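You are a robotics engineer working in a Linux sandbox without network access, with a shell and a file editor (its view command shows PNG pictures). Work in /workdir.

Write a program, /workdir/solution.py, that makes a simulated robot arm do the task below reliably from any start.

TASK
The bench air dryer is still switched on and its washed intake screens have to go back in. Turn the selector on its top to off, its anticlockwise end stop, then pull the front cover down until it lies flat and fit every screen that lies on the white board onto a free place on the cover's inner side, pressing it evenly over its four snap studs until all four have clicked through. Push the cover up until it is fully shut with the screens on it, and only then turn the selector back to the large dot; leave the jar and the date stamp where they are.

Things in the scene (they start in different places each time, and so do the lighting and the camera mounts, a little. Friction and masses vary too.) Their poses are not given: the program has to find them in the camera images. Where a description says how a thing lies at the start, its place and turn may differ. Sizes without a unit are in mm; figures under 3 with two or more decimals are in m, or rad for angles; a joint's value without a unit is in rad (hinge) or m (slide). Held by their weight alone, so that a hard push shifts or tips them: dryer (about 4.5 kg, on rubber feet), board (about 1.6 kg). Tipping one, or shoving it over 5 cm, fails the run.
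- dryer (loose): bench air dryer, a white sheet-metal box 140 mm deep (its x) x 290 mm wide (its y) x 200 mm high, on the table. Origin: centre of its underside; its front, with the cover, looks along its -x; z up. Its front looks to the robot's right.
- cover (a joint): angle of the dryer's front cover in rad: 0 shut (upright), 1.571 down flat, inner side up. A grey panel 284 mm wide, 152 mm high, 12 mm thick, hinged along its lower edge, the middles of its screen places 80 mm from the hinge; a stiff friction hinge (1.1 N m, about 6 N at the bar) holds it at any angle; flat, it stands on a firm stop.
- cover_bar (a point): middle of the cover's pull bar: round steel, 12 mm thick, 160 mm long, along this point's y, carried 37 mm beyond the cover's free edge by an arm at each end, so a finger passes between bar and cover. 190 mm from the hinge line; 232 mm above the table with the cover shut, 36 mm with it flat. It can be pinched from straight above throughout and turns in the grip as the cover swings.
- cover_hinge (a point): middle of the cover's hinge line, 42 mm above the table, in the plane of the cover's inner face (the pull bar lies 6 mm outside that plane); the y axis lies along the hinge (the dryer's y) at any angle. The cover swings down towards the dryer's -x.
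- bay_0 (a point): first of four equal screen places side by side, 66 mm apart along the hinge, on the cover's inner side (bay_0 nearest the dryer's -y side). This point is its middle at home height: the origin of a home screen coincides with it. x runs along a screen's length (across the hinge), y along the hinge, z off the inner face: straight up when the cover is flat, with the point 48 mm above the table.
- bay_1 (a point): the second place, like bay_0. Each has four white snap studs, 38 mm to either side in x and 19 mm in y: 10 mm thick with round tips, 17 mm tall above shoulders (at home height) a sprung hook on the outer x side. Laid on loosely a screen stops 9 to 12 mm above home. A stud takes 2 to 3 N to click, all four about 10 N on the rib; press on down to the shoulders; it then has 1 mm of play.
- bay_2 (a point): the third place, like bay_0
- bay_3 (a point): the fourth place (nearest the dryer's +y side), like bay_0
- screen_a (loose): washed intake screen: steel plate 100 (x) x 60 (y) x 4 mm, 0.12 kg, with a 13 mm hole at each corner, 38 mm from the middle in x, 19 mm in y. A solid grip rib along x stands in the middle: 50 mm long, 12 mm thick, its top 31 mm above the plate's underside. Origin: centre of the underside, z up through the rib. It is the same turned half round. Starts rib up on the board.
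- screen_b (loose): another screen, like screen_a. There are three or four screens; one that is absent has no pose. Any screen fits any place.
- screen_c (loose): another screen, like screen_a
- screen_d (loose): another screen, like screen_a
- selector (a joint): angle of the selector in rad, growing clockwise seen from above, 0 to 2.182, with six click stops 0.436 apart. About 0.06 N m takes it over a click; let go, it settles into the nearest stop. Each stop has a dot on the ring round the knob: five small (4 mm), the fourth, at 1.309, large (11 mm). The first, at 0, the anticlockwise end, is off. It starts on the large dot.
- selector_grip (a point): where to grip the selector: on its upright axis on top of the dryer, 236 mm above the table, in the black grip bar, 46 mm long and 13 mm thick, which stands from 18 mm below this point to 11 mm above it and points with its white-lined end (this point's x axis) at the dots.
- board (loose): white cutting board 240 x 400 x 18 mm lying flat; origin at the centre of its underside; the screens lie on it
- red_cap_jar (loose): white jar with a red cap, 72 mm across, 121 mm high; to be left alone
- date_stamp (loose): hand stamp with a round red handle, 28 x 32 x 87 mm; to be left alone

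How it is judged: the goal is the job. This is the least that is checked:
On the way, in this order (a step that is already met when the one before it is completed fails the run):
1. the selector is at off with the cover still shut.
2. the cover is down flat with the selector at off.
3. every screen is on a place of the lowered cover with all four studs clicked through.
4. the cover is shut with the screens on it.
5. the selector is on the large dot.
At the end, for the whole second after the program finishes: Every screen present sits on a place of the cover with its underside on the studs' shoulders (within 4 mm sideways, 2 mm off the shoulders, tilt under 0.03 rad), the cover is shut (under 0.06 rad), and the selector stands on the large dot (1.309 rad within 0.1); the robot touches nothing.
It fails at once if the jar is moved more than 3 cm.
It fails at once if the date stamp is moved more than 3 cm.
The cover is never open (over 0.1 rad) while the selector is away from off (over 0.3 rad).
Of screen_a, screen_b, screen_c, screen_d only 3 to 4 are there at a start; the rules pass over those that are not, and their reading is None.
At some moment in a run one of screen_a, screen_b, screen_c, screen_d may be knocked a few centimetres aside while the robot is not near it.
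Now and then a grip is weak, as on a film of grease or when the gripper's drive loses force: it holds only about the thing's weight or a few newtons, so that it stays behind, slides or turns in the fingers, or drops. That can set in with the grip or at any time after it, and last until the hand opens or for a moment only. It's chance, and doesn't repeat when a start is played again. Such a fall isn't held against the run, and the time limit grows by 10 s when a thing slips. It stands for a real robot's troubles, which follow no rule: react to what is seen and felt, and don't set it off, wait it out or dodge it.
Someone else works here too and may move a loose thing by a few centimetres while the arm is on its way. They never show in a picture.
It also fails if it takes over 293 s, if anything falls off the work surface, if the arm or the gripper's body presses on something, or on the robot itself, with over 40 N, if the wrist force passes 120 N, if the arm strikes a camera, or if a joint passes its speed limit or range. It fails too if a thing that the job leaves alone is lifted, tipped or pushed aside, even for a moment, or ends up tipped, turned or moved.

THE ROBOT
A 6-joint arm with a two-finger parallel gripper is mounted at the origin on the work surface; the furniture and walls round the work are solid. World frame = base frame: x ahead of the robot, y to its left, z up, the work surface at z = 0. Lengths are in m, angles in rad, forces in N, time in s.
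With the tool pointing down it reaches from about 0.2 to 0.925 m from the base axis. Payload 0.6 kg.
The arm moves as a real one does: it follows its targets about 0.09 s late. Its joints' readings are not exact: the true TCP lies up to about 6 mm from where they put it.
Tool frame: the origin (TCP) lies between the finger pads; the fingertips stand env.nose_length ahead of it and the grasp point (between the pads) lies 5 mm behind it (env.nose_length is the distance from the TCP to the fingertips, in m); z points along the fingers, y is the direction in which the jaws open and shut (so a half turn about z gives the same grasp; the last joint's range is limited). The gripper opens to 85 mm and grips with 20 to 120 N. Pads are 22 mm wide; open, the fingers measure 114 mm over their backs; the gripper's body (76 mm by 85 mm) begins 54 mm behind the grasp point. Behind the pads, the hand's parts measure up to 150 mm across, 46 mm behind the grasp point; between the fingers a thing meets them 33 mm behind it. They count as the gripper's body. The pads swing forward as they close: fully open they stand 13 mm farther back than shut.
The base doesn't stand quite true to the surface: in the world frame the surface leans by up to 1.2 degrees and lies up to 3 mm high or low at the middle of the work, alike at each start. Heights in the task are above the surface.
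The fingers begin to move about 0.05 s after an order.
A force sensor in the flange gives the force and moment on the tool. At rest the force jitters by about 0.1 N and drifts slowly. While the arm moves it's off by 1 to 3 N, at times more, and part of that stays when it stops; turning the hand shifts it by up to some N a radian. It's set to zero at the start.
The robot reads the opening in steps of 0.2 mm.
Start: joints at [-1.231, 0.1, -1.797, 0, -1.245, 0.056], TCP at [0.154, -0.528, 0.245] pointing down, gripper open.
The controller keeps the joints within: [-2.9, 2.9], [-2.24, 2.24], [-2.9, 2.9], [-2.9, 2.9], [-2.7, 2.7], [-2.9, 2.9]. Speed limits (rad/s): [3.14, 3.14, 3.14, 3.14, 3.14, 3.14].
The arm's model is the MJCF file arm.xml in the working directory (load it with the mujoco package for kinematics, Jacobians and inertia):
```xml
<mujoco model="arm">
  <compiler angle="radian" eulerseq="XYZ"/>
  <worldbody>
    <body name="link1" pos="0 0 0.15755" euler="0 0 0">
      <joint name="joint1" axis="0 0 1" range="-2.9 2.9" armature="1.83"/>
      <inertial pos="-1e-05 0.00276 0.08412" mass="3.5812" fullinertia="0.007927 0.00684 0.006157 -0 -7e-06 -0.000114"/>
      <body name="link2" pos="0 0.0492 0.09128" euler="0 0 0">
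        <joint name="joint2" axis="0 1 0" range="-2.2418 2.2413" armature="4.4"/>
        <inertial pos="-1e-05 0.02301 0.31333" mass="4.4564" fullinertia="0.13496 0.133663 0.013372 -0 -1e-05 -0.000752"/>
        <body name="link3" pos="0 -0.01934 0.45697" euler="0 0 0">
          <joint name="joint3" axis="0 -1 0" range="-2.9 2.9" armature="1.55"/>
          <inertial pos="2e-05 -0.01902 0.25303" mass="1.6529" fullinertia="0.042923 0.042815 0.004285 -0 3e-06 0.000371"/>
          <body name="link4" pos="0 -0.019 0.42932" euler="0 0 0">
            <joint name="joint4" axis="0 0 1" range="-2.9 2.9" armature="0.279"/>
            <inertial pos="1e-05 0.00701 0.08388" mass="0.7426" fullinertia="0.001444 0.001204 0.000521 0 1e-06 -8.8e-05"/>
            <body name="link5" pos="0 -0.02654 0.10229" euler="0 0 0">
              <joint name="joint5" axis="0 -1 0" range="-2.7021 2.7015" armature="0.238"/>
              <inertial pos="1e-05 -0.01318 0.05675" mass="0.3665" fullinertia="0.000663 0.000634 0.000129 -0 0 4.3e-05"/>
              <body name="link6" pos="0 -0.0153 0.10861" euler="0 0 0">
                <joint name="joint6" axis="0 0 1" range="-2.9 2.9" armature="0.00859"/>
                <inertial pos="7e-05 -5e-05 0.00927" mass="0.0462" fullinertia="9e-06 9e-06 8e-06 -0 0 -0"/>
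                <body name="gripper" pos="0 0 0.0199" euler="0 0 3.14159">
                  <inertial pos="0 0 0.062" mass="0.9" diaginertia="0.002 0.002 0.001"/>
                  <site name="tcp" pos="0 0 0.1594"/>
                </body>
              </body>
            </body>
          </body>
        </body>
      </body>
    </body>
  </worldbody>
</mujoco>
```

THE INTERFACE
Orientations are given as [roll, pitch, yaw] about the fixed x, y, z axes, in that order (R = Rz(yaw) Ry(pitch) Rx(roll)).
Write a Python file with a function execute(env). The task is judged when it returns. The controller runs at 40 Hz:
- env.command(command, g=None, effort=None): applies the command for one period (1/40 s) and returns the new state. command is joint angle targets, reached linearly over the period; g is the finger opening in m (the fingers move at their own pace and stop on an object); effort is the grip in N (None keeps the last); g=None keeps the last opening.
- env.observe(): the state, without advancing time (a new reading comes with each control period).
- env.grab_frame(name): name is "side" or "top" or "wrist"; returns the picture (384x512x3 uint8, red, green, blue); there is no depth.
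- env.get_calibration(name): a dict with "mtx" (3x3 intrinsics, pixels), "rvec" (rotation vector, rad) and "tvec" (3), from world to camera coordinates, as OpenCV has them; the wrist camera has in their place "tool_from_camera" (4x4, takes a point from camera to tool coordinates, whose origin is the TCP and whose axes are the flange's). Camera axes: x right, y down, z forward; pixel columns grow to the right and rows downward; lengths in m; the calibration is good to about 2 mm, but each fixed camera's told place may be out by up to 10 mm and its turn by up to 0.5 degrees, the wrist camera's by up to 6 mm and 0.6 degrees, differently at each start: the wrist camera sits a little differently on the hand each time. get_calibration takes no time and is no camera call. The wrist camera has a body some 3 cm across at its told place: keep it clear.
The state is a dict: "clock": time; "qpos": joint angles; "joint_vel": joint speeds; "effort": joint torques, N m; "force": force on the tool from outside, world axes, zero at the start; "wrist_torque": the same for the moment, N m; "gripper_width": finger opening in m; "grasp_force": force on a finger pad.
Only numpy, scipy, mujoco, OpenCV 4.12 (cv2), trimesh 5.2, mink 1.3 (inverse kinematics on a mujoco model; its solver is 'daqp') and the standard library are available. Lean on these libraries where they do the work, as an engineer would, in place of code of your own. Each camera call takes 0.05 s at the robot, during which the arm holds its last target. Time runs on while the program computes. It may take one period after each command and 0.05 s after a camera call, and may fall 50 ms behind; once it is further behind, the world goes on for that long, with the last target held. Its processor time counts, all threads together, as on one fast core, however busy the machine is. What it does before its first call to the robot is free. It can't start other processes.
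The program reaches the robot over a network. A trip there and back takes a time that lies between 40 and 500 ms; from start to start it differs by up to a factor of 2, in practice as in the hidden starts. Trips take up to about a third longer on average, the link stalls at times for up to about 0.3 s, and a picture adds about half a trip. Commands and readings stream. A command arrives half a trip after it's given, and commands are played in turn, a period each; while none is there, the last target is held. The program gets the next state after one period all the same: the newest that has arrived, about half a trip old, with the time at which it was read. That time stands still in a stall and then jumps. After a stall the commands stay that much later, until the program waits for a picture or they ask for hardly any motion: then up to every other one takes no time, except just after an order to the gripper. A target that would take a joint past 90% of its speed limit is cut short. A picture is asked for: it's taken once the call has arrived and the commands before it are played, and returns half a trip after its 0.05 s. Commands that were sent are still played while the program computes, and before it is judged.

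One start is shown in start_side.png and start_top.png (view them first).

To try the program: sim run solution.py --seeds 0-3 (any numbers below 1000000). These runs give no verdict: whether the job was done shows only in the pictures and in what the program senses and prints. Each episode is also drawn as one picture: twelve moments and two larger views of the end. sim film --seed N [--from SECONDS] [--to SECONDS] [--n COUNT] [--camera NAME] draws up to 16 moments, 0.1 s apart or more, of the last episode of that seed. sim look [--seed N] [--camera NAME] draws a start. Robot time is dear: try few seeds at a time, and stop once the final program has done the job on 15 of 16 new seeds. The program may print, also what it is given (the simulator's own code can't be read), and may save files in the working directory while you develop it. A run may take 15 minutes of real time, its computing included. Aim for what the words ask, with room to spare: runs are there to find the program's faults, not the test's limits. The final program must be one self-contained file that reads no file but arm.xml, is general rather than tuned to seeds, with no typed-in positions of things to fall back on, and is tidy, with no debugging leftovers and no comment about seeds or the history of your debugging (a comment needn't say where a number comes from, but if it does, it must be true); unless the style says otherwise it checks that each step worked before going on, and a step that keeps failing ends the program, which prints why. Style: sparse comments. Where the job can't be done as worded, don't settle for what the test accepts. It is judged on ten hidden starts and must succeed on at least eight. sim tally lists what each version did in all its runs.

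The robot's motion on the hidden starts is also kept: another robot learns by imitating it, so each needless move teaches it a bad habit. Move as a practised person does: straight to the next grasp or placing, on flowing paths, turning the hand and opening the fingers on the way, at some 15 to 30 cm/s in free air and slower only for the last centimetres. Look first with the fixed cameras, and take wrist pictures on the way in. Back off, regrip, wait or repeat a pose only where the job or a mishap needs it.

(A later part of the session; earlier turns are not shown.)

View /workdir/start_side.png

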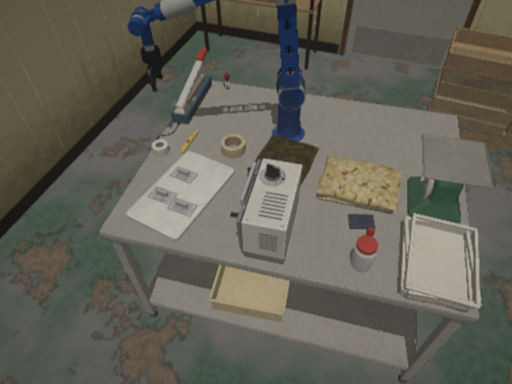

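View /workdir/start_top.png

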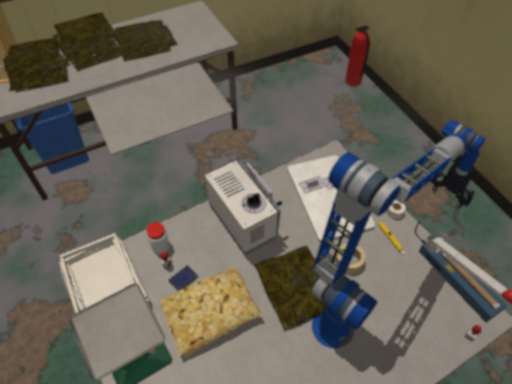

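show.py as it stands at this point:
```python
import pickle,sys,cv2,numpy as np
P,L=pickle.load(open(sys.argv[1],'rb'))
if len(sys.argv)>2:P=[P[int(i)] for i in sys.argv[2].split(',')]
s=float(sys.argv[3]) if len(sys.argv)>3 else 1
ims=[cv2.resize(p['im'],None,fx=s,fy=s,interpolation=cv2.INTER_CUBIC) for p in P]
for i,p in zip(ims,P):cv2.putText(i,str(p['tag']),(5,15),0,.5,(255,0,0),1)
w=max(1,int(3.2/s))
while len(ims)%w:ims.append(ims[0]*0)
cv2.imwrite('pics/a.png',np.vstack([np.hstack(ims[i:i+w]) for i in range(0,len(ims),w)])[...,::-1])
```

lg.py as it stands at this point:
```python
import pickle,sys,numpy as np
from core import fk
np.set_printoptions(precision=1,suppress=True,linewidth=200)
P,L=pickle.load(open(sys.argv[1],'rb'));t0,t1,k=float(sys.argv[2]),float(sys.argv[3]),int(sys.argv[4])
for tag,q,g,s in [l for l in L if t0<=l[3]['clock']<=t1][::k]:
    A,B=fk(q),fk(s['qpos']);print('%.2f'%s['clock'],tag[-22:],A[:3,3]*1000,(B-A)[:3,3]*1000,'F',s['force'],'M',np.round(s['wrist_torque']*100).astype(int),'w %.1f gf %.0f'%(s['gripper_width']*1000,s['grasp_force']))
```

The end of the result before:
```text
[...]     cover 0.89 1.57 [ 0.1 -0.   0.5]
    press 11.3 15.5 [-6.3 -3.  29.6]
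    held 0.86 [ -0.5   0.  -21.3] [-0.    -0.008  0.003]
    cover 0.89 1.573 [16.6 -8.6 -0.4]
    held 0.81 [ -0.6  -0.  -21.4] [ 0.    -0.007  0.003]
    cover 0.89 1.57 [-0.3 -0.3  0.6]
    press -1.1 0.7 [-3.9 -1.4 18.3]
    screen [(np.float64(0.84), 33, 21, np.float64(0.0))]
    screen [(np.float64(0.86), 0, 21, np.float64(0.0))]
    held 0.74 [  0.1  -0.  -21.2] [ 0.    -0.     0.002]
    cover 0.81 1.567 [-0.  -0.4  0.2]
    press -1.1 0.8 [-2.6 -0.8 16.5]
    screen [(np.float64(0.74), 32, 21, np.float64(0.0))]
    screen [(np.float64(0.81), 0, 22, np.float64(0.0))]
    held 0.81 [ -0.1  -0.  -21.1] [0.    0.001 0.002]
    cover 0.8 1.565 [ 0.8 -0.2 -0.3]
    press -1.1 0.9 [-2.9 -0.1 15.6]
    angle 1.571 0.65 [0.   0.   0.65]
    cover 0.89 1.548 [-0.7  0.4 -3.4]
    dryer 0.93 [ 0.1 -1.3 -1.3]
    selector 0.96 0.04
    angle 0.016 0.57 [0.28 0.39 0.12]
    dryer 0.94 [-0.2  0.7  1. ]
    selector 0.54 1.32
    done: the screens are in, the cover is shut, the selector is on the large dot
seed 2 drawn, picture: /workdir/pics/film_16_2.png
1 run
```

View /workdir/pics/film_16_2.png

```bash
cd /workdir; python show.py data/r5415.pkl 2,3,4,5,6,7,8,9,10,11,12,13,14,15,16,17,18,19 .75; python lg.py data/r5415.pkl 19.5 29.5 4
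```

View /workdir/pics/a.png

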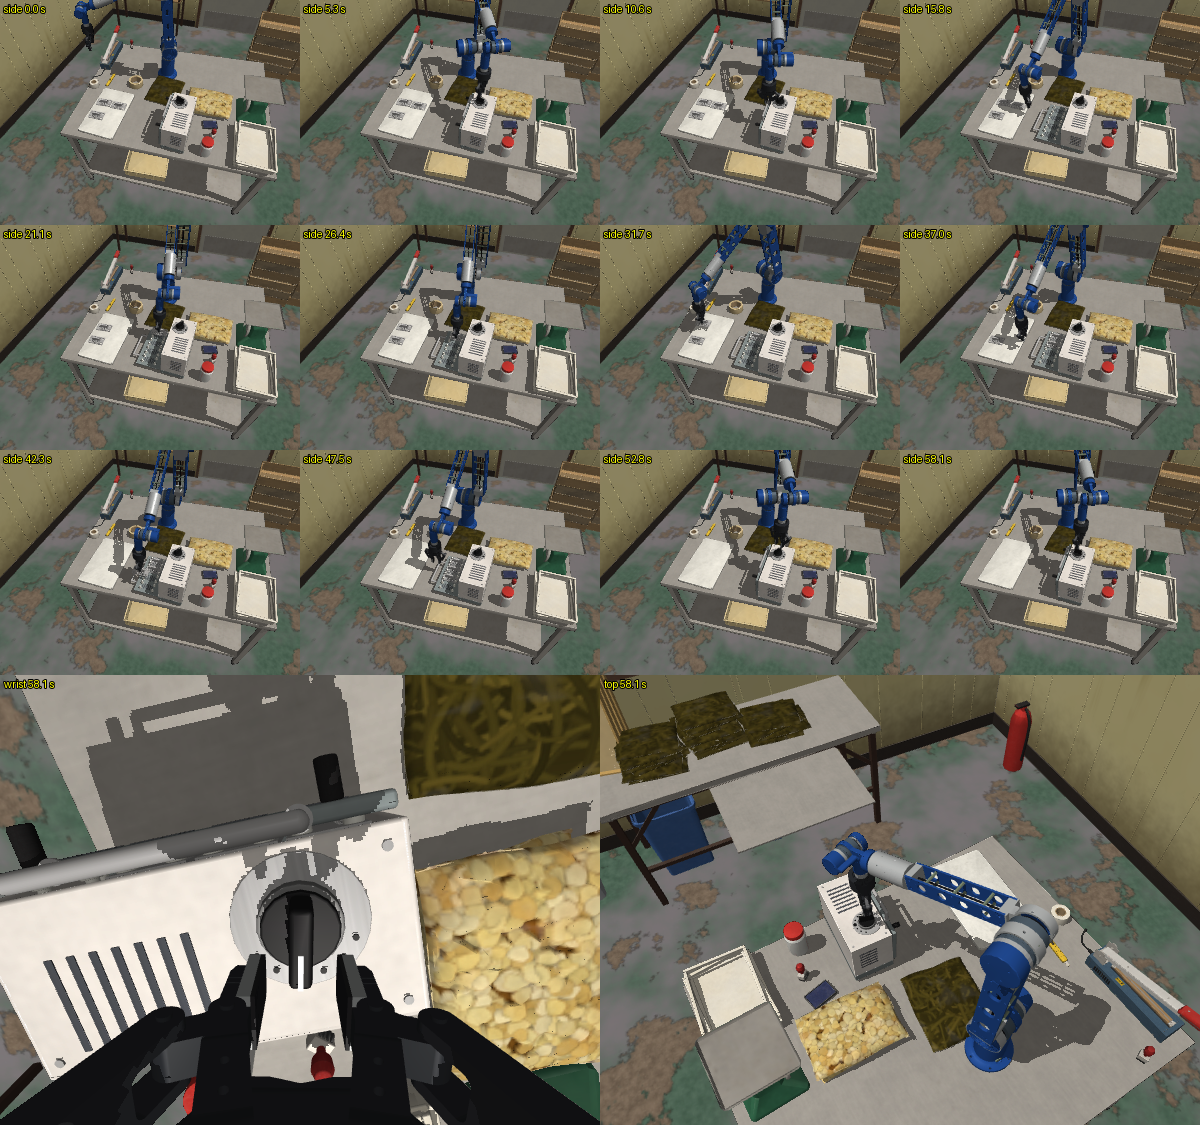

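```text
19.51 ens/install/carry/move [ 439.7 -188.   112.2] [  1.2 -33.8 -36.6] F [-0.1 -1.3 -2.4] M [ 0 -1  0] w 10.6 gf 61
19.61 ens/install/carry/move [ 437.9 -163.4  111.9] [  4.  -57.7 -15.5] F [-0.1 -2.2 -0.8] M [-5 -2  1] w 10.6 gf 61
19.71 ens/install/carry/move [ 436.2 -138.5  111.5] [  6.3 -76.   -2. ] F [ 0.1 -2.7 -0.1] M [-9 -3  2] w 10.6 gf 61
19.81 ens/install/carry/move [ 434.4 -113.6  111.2] [  7.2 -85.2   2.2] F [ 0.1 -1.6 -0.8] M [-7 -2  2] w 10.6 gf 61
19.91 ens/install/carry/move [432.6 -88.7 110.8] [  6.3 -86.9   1.7] F [-1.4 -0.9 -2.2] M [-2  0  1] w 10.6 gf 61
20.00 ens/install/carry/move [430.8 -63.8 110.5] [  6.1 -88.8   1.4] F [-0.7 -2.2 -1.2] M [1 0 1] w 10.6 gf 61
20.11 ens/install/carry/move [429.1 -38.8 110.1] [  6.  -86.5   1.4] F [-0.1 -0.6 -1.4] M [1 0 2] w 10.6 gf 61
20.21 ens/install/carry/move [427.3 -13.9 109.8] [  6.  -86.4   1.4] F [ 0.3  0.2 -1.6] M [0 0 1] w 10.6 gf 61
20.31 ens/install/carry/move [425.5  11.  109.4] [  6.  -86.4   1.5] F [ 0.6 -1.2 -0.7] M [0 0 3] w 10.6 gf 61
20.40 ens/install/carry/move [423.9  34.6 109.1] [  6.  -87.1   1.5] F [ 0.9 -0.8 -1.4] M [-1 -1  1] w 10.6 gf 61
20.51 ens/install/carry/move [422.7  51.3 108.9] [  5.3 -76.9   1.3] F [-1.6 -0.8 -2. ] M [ 1 -1  2] w 10.6 gf 61
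20.60 ens/install/carry/move [422.1  59.  108.8] [  4.2 -61.7   1.1] F [ 0.4  0.1 -1.4] M [1 1 2] w 10.6 gf 61
20.72 ens/install/carry/move [422.   60.3 108.7] [  2.2 -34.5   0.8] F [ 0.2  0.3 -1.6] M [ 4 -1  2] w 10.6 gf 61
20.81 eens/install/look/hold [422.   60.3 108.7] [  0.8 -16.    0.7] F [-0.9  0.3 -1.6] M [8 0 3] w 10.6 gf 61
21.38 ens/install/press/move [422.   60.3 108.3] [-0.1 -0.2  0.4] F [-0.1 -0.3 -1.5] M [-1 -1  1] w 10.6 gf 61
21.48 ens/install/press/move [422.1  60.2 103.6] [-0.1 -0.1  5.1] F [-0.4 -0.3 -1.3] M [ 0 -1  1] w 10.6 gf 61
21.58 ens/install/press/move [422.1  60.1  93.4] [ 0.2  0.  15. ] F [-0.8 -0.6 -1.2] M [0 1 2] w 10.6 gf 61
21.69 ens/install/press/move [422.1  60.1  87.4] [ 1.5  0.3 16.7] F [-0.5 -0.7  0.6] M [1 0 0] w 10.6 gf 61
21.78 _screens/install/press [422.1  60.1  86.1] [1.  0.1 8.7] F [ 0.  -1.3 -1.4] M [ 0 -1  1] w 10.6 gf 61
21.88 _screens/install/press [422.1  60.1  83.8] [-0.5 -0.2  3.8] F [-0.7 -2.3  8.9] M [-7 14  2] w 10.6 gf 63
21.98 _screens/install/press [422.1  60.1  81.5] [ 0.1 -0.2  5.6] F [-4.4 -3.  16.2] M [-24  93   3] w 10.6 gf 64
22.07 s/install/press/settle [422.1  60.1  81. ] [ 1.  -0.2  5.6] F [-5.3 -4.6 22.8] M [-42 121   9] w 10.6 gf 65
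22.18 s/install/press/settle [422.1  60.1  81. ] [ 2.2 -0.4  4.5] F [-6.6 -5.5 28.9] M [-45 136  15] w 10.6 gf 66
22.28 s/install/press/settle [422.1  60.1  81. ] [ 2.7 -0.5  4.1] F [-6.6 -4.3 28.9] M [-10 139  16] w 10.6 gf 66
22.38 t_screens/install/move [422.1  60.1  81.1] [ 2.8 -0.4  4. ] F [-6.1 -3.5 28.4] M [  6 140  16] w 10.6 gf 66
22.48 t_screens/install/move [422.1  60.1  84.2] [ 2.9 -0.4  0.9] F [-6.3 -3.6 27.8] M [  9 138  17] w 10.6 gf 66
22.58 t_screens/install/move [422.1  60.1  92.9] [ 2.9 -0.4 -7.8] F [-6.6 -3.4 27.8] M [ 11 142  17] w 10.6 gf 66
22.68 t_screens/install/move [422.1  60.1 102. ] [  2.7   0.2 -15.7] F [-1.1  3.  11.9] M [83 21  4] w 10.6 gf 63
22.78 t_screens/install/move [422.1  60.1 105.7] [ -0.   -0.2 -15. ] F [-1.5 -0.6 -1.3] M [-1  3  0] w 10.6 gf 61
22.88 t_screens/install/move [422.1  60.1 106.3] [-1.4 -0.5 -8.1] F [-0.7 -0.3 -1.4] M [-1  2  1] w 10.6 gf 61
22.98 t_screens/install/move [422.1  60.1 108.7] [ 0.1 -0.3 -3.8] F [-0.5 -0.5 -1. ] M [ 1 -2  1] w 10.6 gf 61
23.08 t_screens/install/move [422.1  60.1 109.6] [-0.  -0.3 -3.6] F [-0.3 -0.4 -1.6] M [ 1 -1  0] w 10.6 gf 61
23.18 eens/install/look/hold [422.1  60.1 109.6] [-0.6 -0.3 -2.1] F [-0.1 -0.6 -1.1] M [1 1 1] w 10.6 gf 61
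23.65 t_screens/install/move [422.5  59.9 109.6] [-0.4  0.2 -0.1] F [-0.4 -0.3 -1.1] M [ 0 -1  1] w 10.6 gf 61
23.76 t_screens/install/move [426.6  57.7 109.5] [-4.6  2.4  0. ] F [-0.8 -0.3 -1.1] M [ 0 -1  1] w 10.6 gf 61
23.86 t_screens/install/move [434.9  53.2 109.2] [-12.4   6.9   0.6] F [-0.5 -0.5 -0.7] M [0 2 1] w 10.6 gf 61
23.96 t_screens/install/move [438.5  51.3 109.1] [-12.5   7.2   1.1] F [-1.2 -0.3 -1.1] M [ 3  4 -1] w 10.6 gf 61
24.07 eens/install/look/hold [438.7  51.2 109.1] [-4.4  3.1  0.8] F [ 0.  -1.1 -1.6] M [-1 -4  2] w 10.6 gf 61
24.16 eens/install/look/hold [438.7  51.2 109.1] [-0.   0.6  0.3] F [ 0.3 -0.6 -1.1] M [-2 -6  1] w 10.6 gf 61
24.62 ens/install/press/move [438.7  51.1 107.2] [ 0.2 -0.1  1.8] F [ 0.1 -0.5 -0.7] M [0 0 1] w 10.6 gf 61
24.73 ens/install/press/move [438.6  50.8  99. ] [ 0.2  0.2 10. ] F [-0.1 -0.6 -0.9] M [1 0 1] w 10.6 gf 61
24.82 ens/install/press/move [438.6  50.7  89.8] [ 0.6  0.4 18.1] F [-0.5 -0.4 -0.2] M [ 1 -1  1] w 10.6 gf 61
24.93 ens/install/press/move [438.6  50.7  87. ] [ 1.   0.4 13.6] F [-0.1 -0.  -0.9] M [ 1 -1  0] w 10.6 gf 61
25.02 _screens/install/press [438.6  50.7  85.2] [-0.1  0.2  6. ] F [-0.2  0.3 -2. ] M [ 0 -1  2] w 10.6 gf 61
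25.06 _screens/install/press [438.6  50.7  83. ] [-0.7  0.1  5.3] F [-0.7 -0.5 -2.3] M [0 0 0] w 10.6 gf 61
25.23 _screens/install/press [438.6  50.7  80.7] [-0.1  0.1  4.7] F [-0.2 -0.2 -1.5] M [ 0 -2  0] w 10.6 gf 61
25.32 _screens/install/press [438.6  50.7  78.4] [0.1 0.1 6.7] F [-0.3 -0.5 -1.4] M [0 0 1] w 10.6 gf 61
25.43 _screens/install/press [438.6  50.7  76.2] [0.4 0.1 7.3] F [-0.4 -0.4 -1. ] M [0 0 1] w 10.6 gf 61
25.52 _screens/install/press [438.6  50.7  73.9] [ 0.3 -0.   7.3] F [-0.8 -1.2  3.1] M [-11   6   1] w 10.6 gf 62
25.62 _screens/install/press [438.6  50.7  71.6] [0.8 0.  7.9] F [-1.9 -1.6  7.9] M [-22  26   0] w 10.6 gf 63
25.73 _screens/install/press [438.6  50.7  69.4] [1.4 0.  8.7] F [-3.  -2.2 12.9] M [-33  47   0] w 10.6 gf 63
25.82 s/install/press/settle [438.6  50.7  68.8] [ 1.4 -0.   6.3] F [ 0.7 -1.6  2. ] M [-13 -26   1] w 10.6 gf 62
25.93 s/install/press/settle [438.6  50.7  68.8] [ 0.2 -0.2  2.9] F [ 1.3 -0.4 -0.2] M [ 3 -3  1] w 10.6 gf 61
26.02 s/install/press/settle [438.6  50.7  68.8] [ 0.3 -0.2  1.9] F [-3.8 -2.  18.1] M [-10  62   3] w 10.6 gf 64
26.12 s/install/press/settle [438.6  50.7  68.8] [ 0.9 -0.1  1.9] F [-3.9 -1.8 17.5] M [ 0 69  4] w 10.6 gf 64
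26.23 s/install/release/hold [438.6  50.7  68.8] [ 0.9 -0.1  1.9] F [-4.  -1.8 17.7] M [-3 70  5] w 10.6 gf 64
26.32 s/install/release/hold [438.6  50.7  68.8] [ 0.9 -0.1  1.9] F [-4.2 -1.7 17.7] M [-3 70  5] w 10.6 gf 64
26.43 s/install/release/hold [438.6  50.7  68.8] [ 0.7 -0.1  0.7] F [-0.  -0.9  0.1] M [ 0 -1  2] w 20.2 gf 0
26.52 /take/pick/travel/move [438.6  50.7  70.7] [-0.4 -0.3 -2.3] F [-0.2 -1.  -0.1] M [1 1 1] w 31.9 gf 0
26.62 /take/pick/travel/move [438.5  50.7  79.5] [ -0.4  -0.3 -11.2] F [-0.1 -1.3  0.1] M [ 1 -2  2] w 31.9 gf 0
26.73 /take/pick/travel/move [438.7  49.1  93.3] [ -1.5   1.2 -24.3] F [-0.9 -1.3 -1.1] M [0 0 2] w 31.9 gf 0
26.82 /take/pick/travel/move [439.6  39.8 102.5] [ -3.   10.3 -26.4] F [-0.6 -0.9 -0.1] M [1 0 0] w 31.9 gf 0
26.92 /take/pick/travel/move [441.3  20.8 105.8] [ -3.7  28.7 -16.7] F [-1.2  0.2 -0.5] M [4 0 1] w 31.9 gf 0
27.02 /take/pick/travel/move [443.8  -5.4 106. ] [-3.6 47.2 -3.9] F [-0.4  0.3 -0.9] M [ 7 -1  2] w 31.9 gf 0
27.12 /take/pick/travel/move [446.4 -33.2 106. ] [-4.4 57.7  0.7] F [-0.2  1.3 -0.9] M [ 6  0 -1] w 31.9 gf 0
27.23 /take/pick/travel/move [448.9 -61.  106. ] [-4.8 60.5  1.6] F [ 1.1 -0.9 -1.8] M [2 1 1] w 31.9 gf 0
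27.32 /take/pick/travel/move [451.5 -88.9 106. ] [-5.  60.4  1.5] F [-0.1  0.2 -0.5] M [1 0 0] w 31.9 gf 0
27.43 /take/pick/travel/move [ 454.1 -116.7  106. ] [-5.  60.1  1.5] F [-2.   0.1 -0.3] M [ 0 -1  1] w 31.9 gf 0
27.52 /take/pick/travel/move [ 456.7 -144.5  106. ] [-5.1 59.9  1.5] F [-0.3 -0.7 -0.3] M [0 0 1] w 31.9 gf 0
27.62 /take/pick/travel/move [ 459.3 -172.3  106. ] [-5.1 59.8  1.5] F [ 0.2 -0.8 -0.7] M [0 1 0] w 31.9 gf 0
27.73 /take/pick/travel/move [ 461.9 -200.2  106. ] [-5.1 59.8  1.5] F [0.2 0.7 0.6] M [0 0 0] w 31.9 gf 0
27.82 /take/pick/travel/move [ 464.5 -228.   106. ] [-5.1 59.7  1.5] F [-1.5 -1.2 -0.8] M [1 0 0] w 31.9 gf 0
27.93 /take/pick/travel/move [ 467.  -255.7  106. ] [-5.1 59.5  1.6] F [-0.4  0.3 -0.9] M [-1  0 -1] w 31.9 gf 0
28.02 /take/pick/travel/move [ 469.2 -279.4  105.3] [-4.8 55.4  2.3] F [-0.2 -0.3 -0.1] M [-1 -1 -1] w 31.9 gf 0
28.12 /take/pick/travel/move [ 470.6 -293.8  101.4] [-3.5 42.2  6.2] F [-0.8 -0.7  0.3] M [-1  0  0] w 31.9 gf 0
28.23 /take/pick/travel/move [ 470.9 -297.5   93.4] [-1.3 19.4 13.5] F [ 0.8 -1.5  0.7] M [-5 -1  0] w 31.9 gf 0
28.33 /take/pick/travel/move [ 470.9 -297.5   88.5] [ 0.   4.  14.7] F [-0.2 -1.6  1. ] M [-8 -1  0] w 31.9 gf 0
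28.36 ns/take/pick/look/hold [ 470.9 -297.5   88. ] [ 0.2  1.9 13.5] F [ 0.1 -1.6  1.4] M [-8  0  0] w 31.9 gf 0
28.52 ns/take/pick/look/hold [ 470.9 -297.5   88. ] [-0.4 -0.2  1.5] F [ 0.1 -0.7 -0.3] M [1 1 1] w 31.9 gf 0
28.93 /take/pick/travel/move [ 470.1 -298.    88.1] [0.8 0.8 0.2] F [ 0.5 -0.5  0.5] M [2 1 1] w 31.9 gf 0
29.02 /take/pick/travel/move [ 464.6 -301.7   88.7] [ 6.2  4.5 -0.6] F [ 0.2 -0.8  0.3] M [0 0 2] w 31.9 gf 0
29.12 /take/pick/travel/move [ 453.3 -309.4   90. ] [17.3 11.8 -1.9] F [ 1.  -0.7  0.3] M [ 3 -2  2] w 31.9 gf 0
29.23 /take/pick/travel/move [ 445.4 -314.8   90.9] [20.1 13.7 -2.7] F [ 0.5 -1.   0.5] M [ 4 -5  0] w 31.9 gf 0
29.32 /take/pick/travel/move [ 443.5 -316.    91.2] [11.1  7.9 -1.8] F [ 0.4 -0.6 -0.7] M [-3  2  1] w 31.9 gf 0
29.43 ns/take/pick/look/hold [ 443.5 -316.1   91.2] [ 2.6  2.1 -0.5] F [ 0.1 -0.9  0.1] M [-2  5  1] w 31.9 gf 0
```

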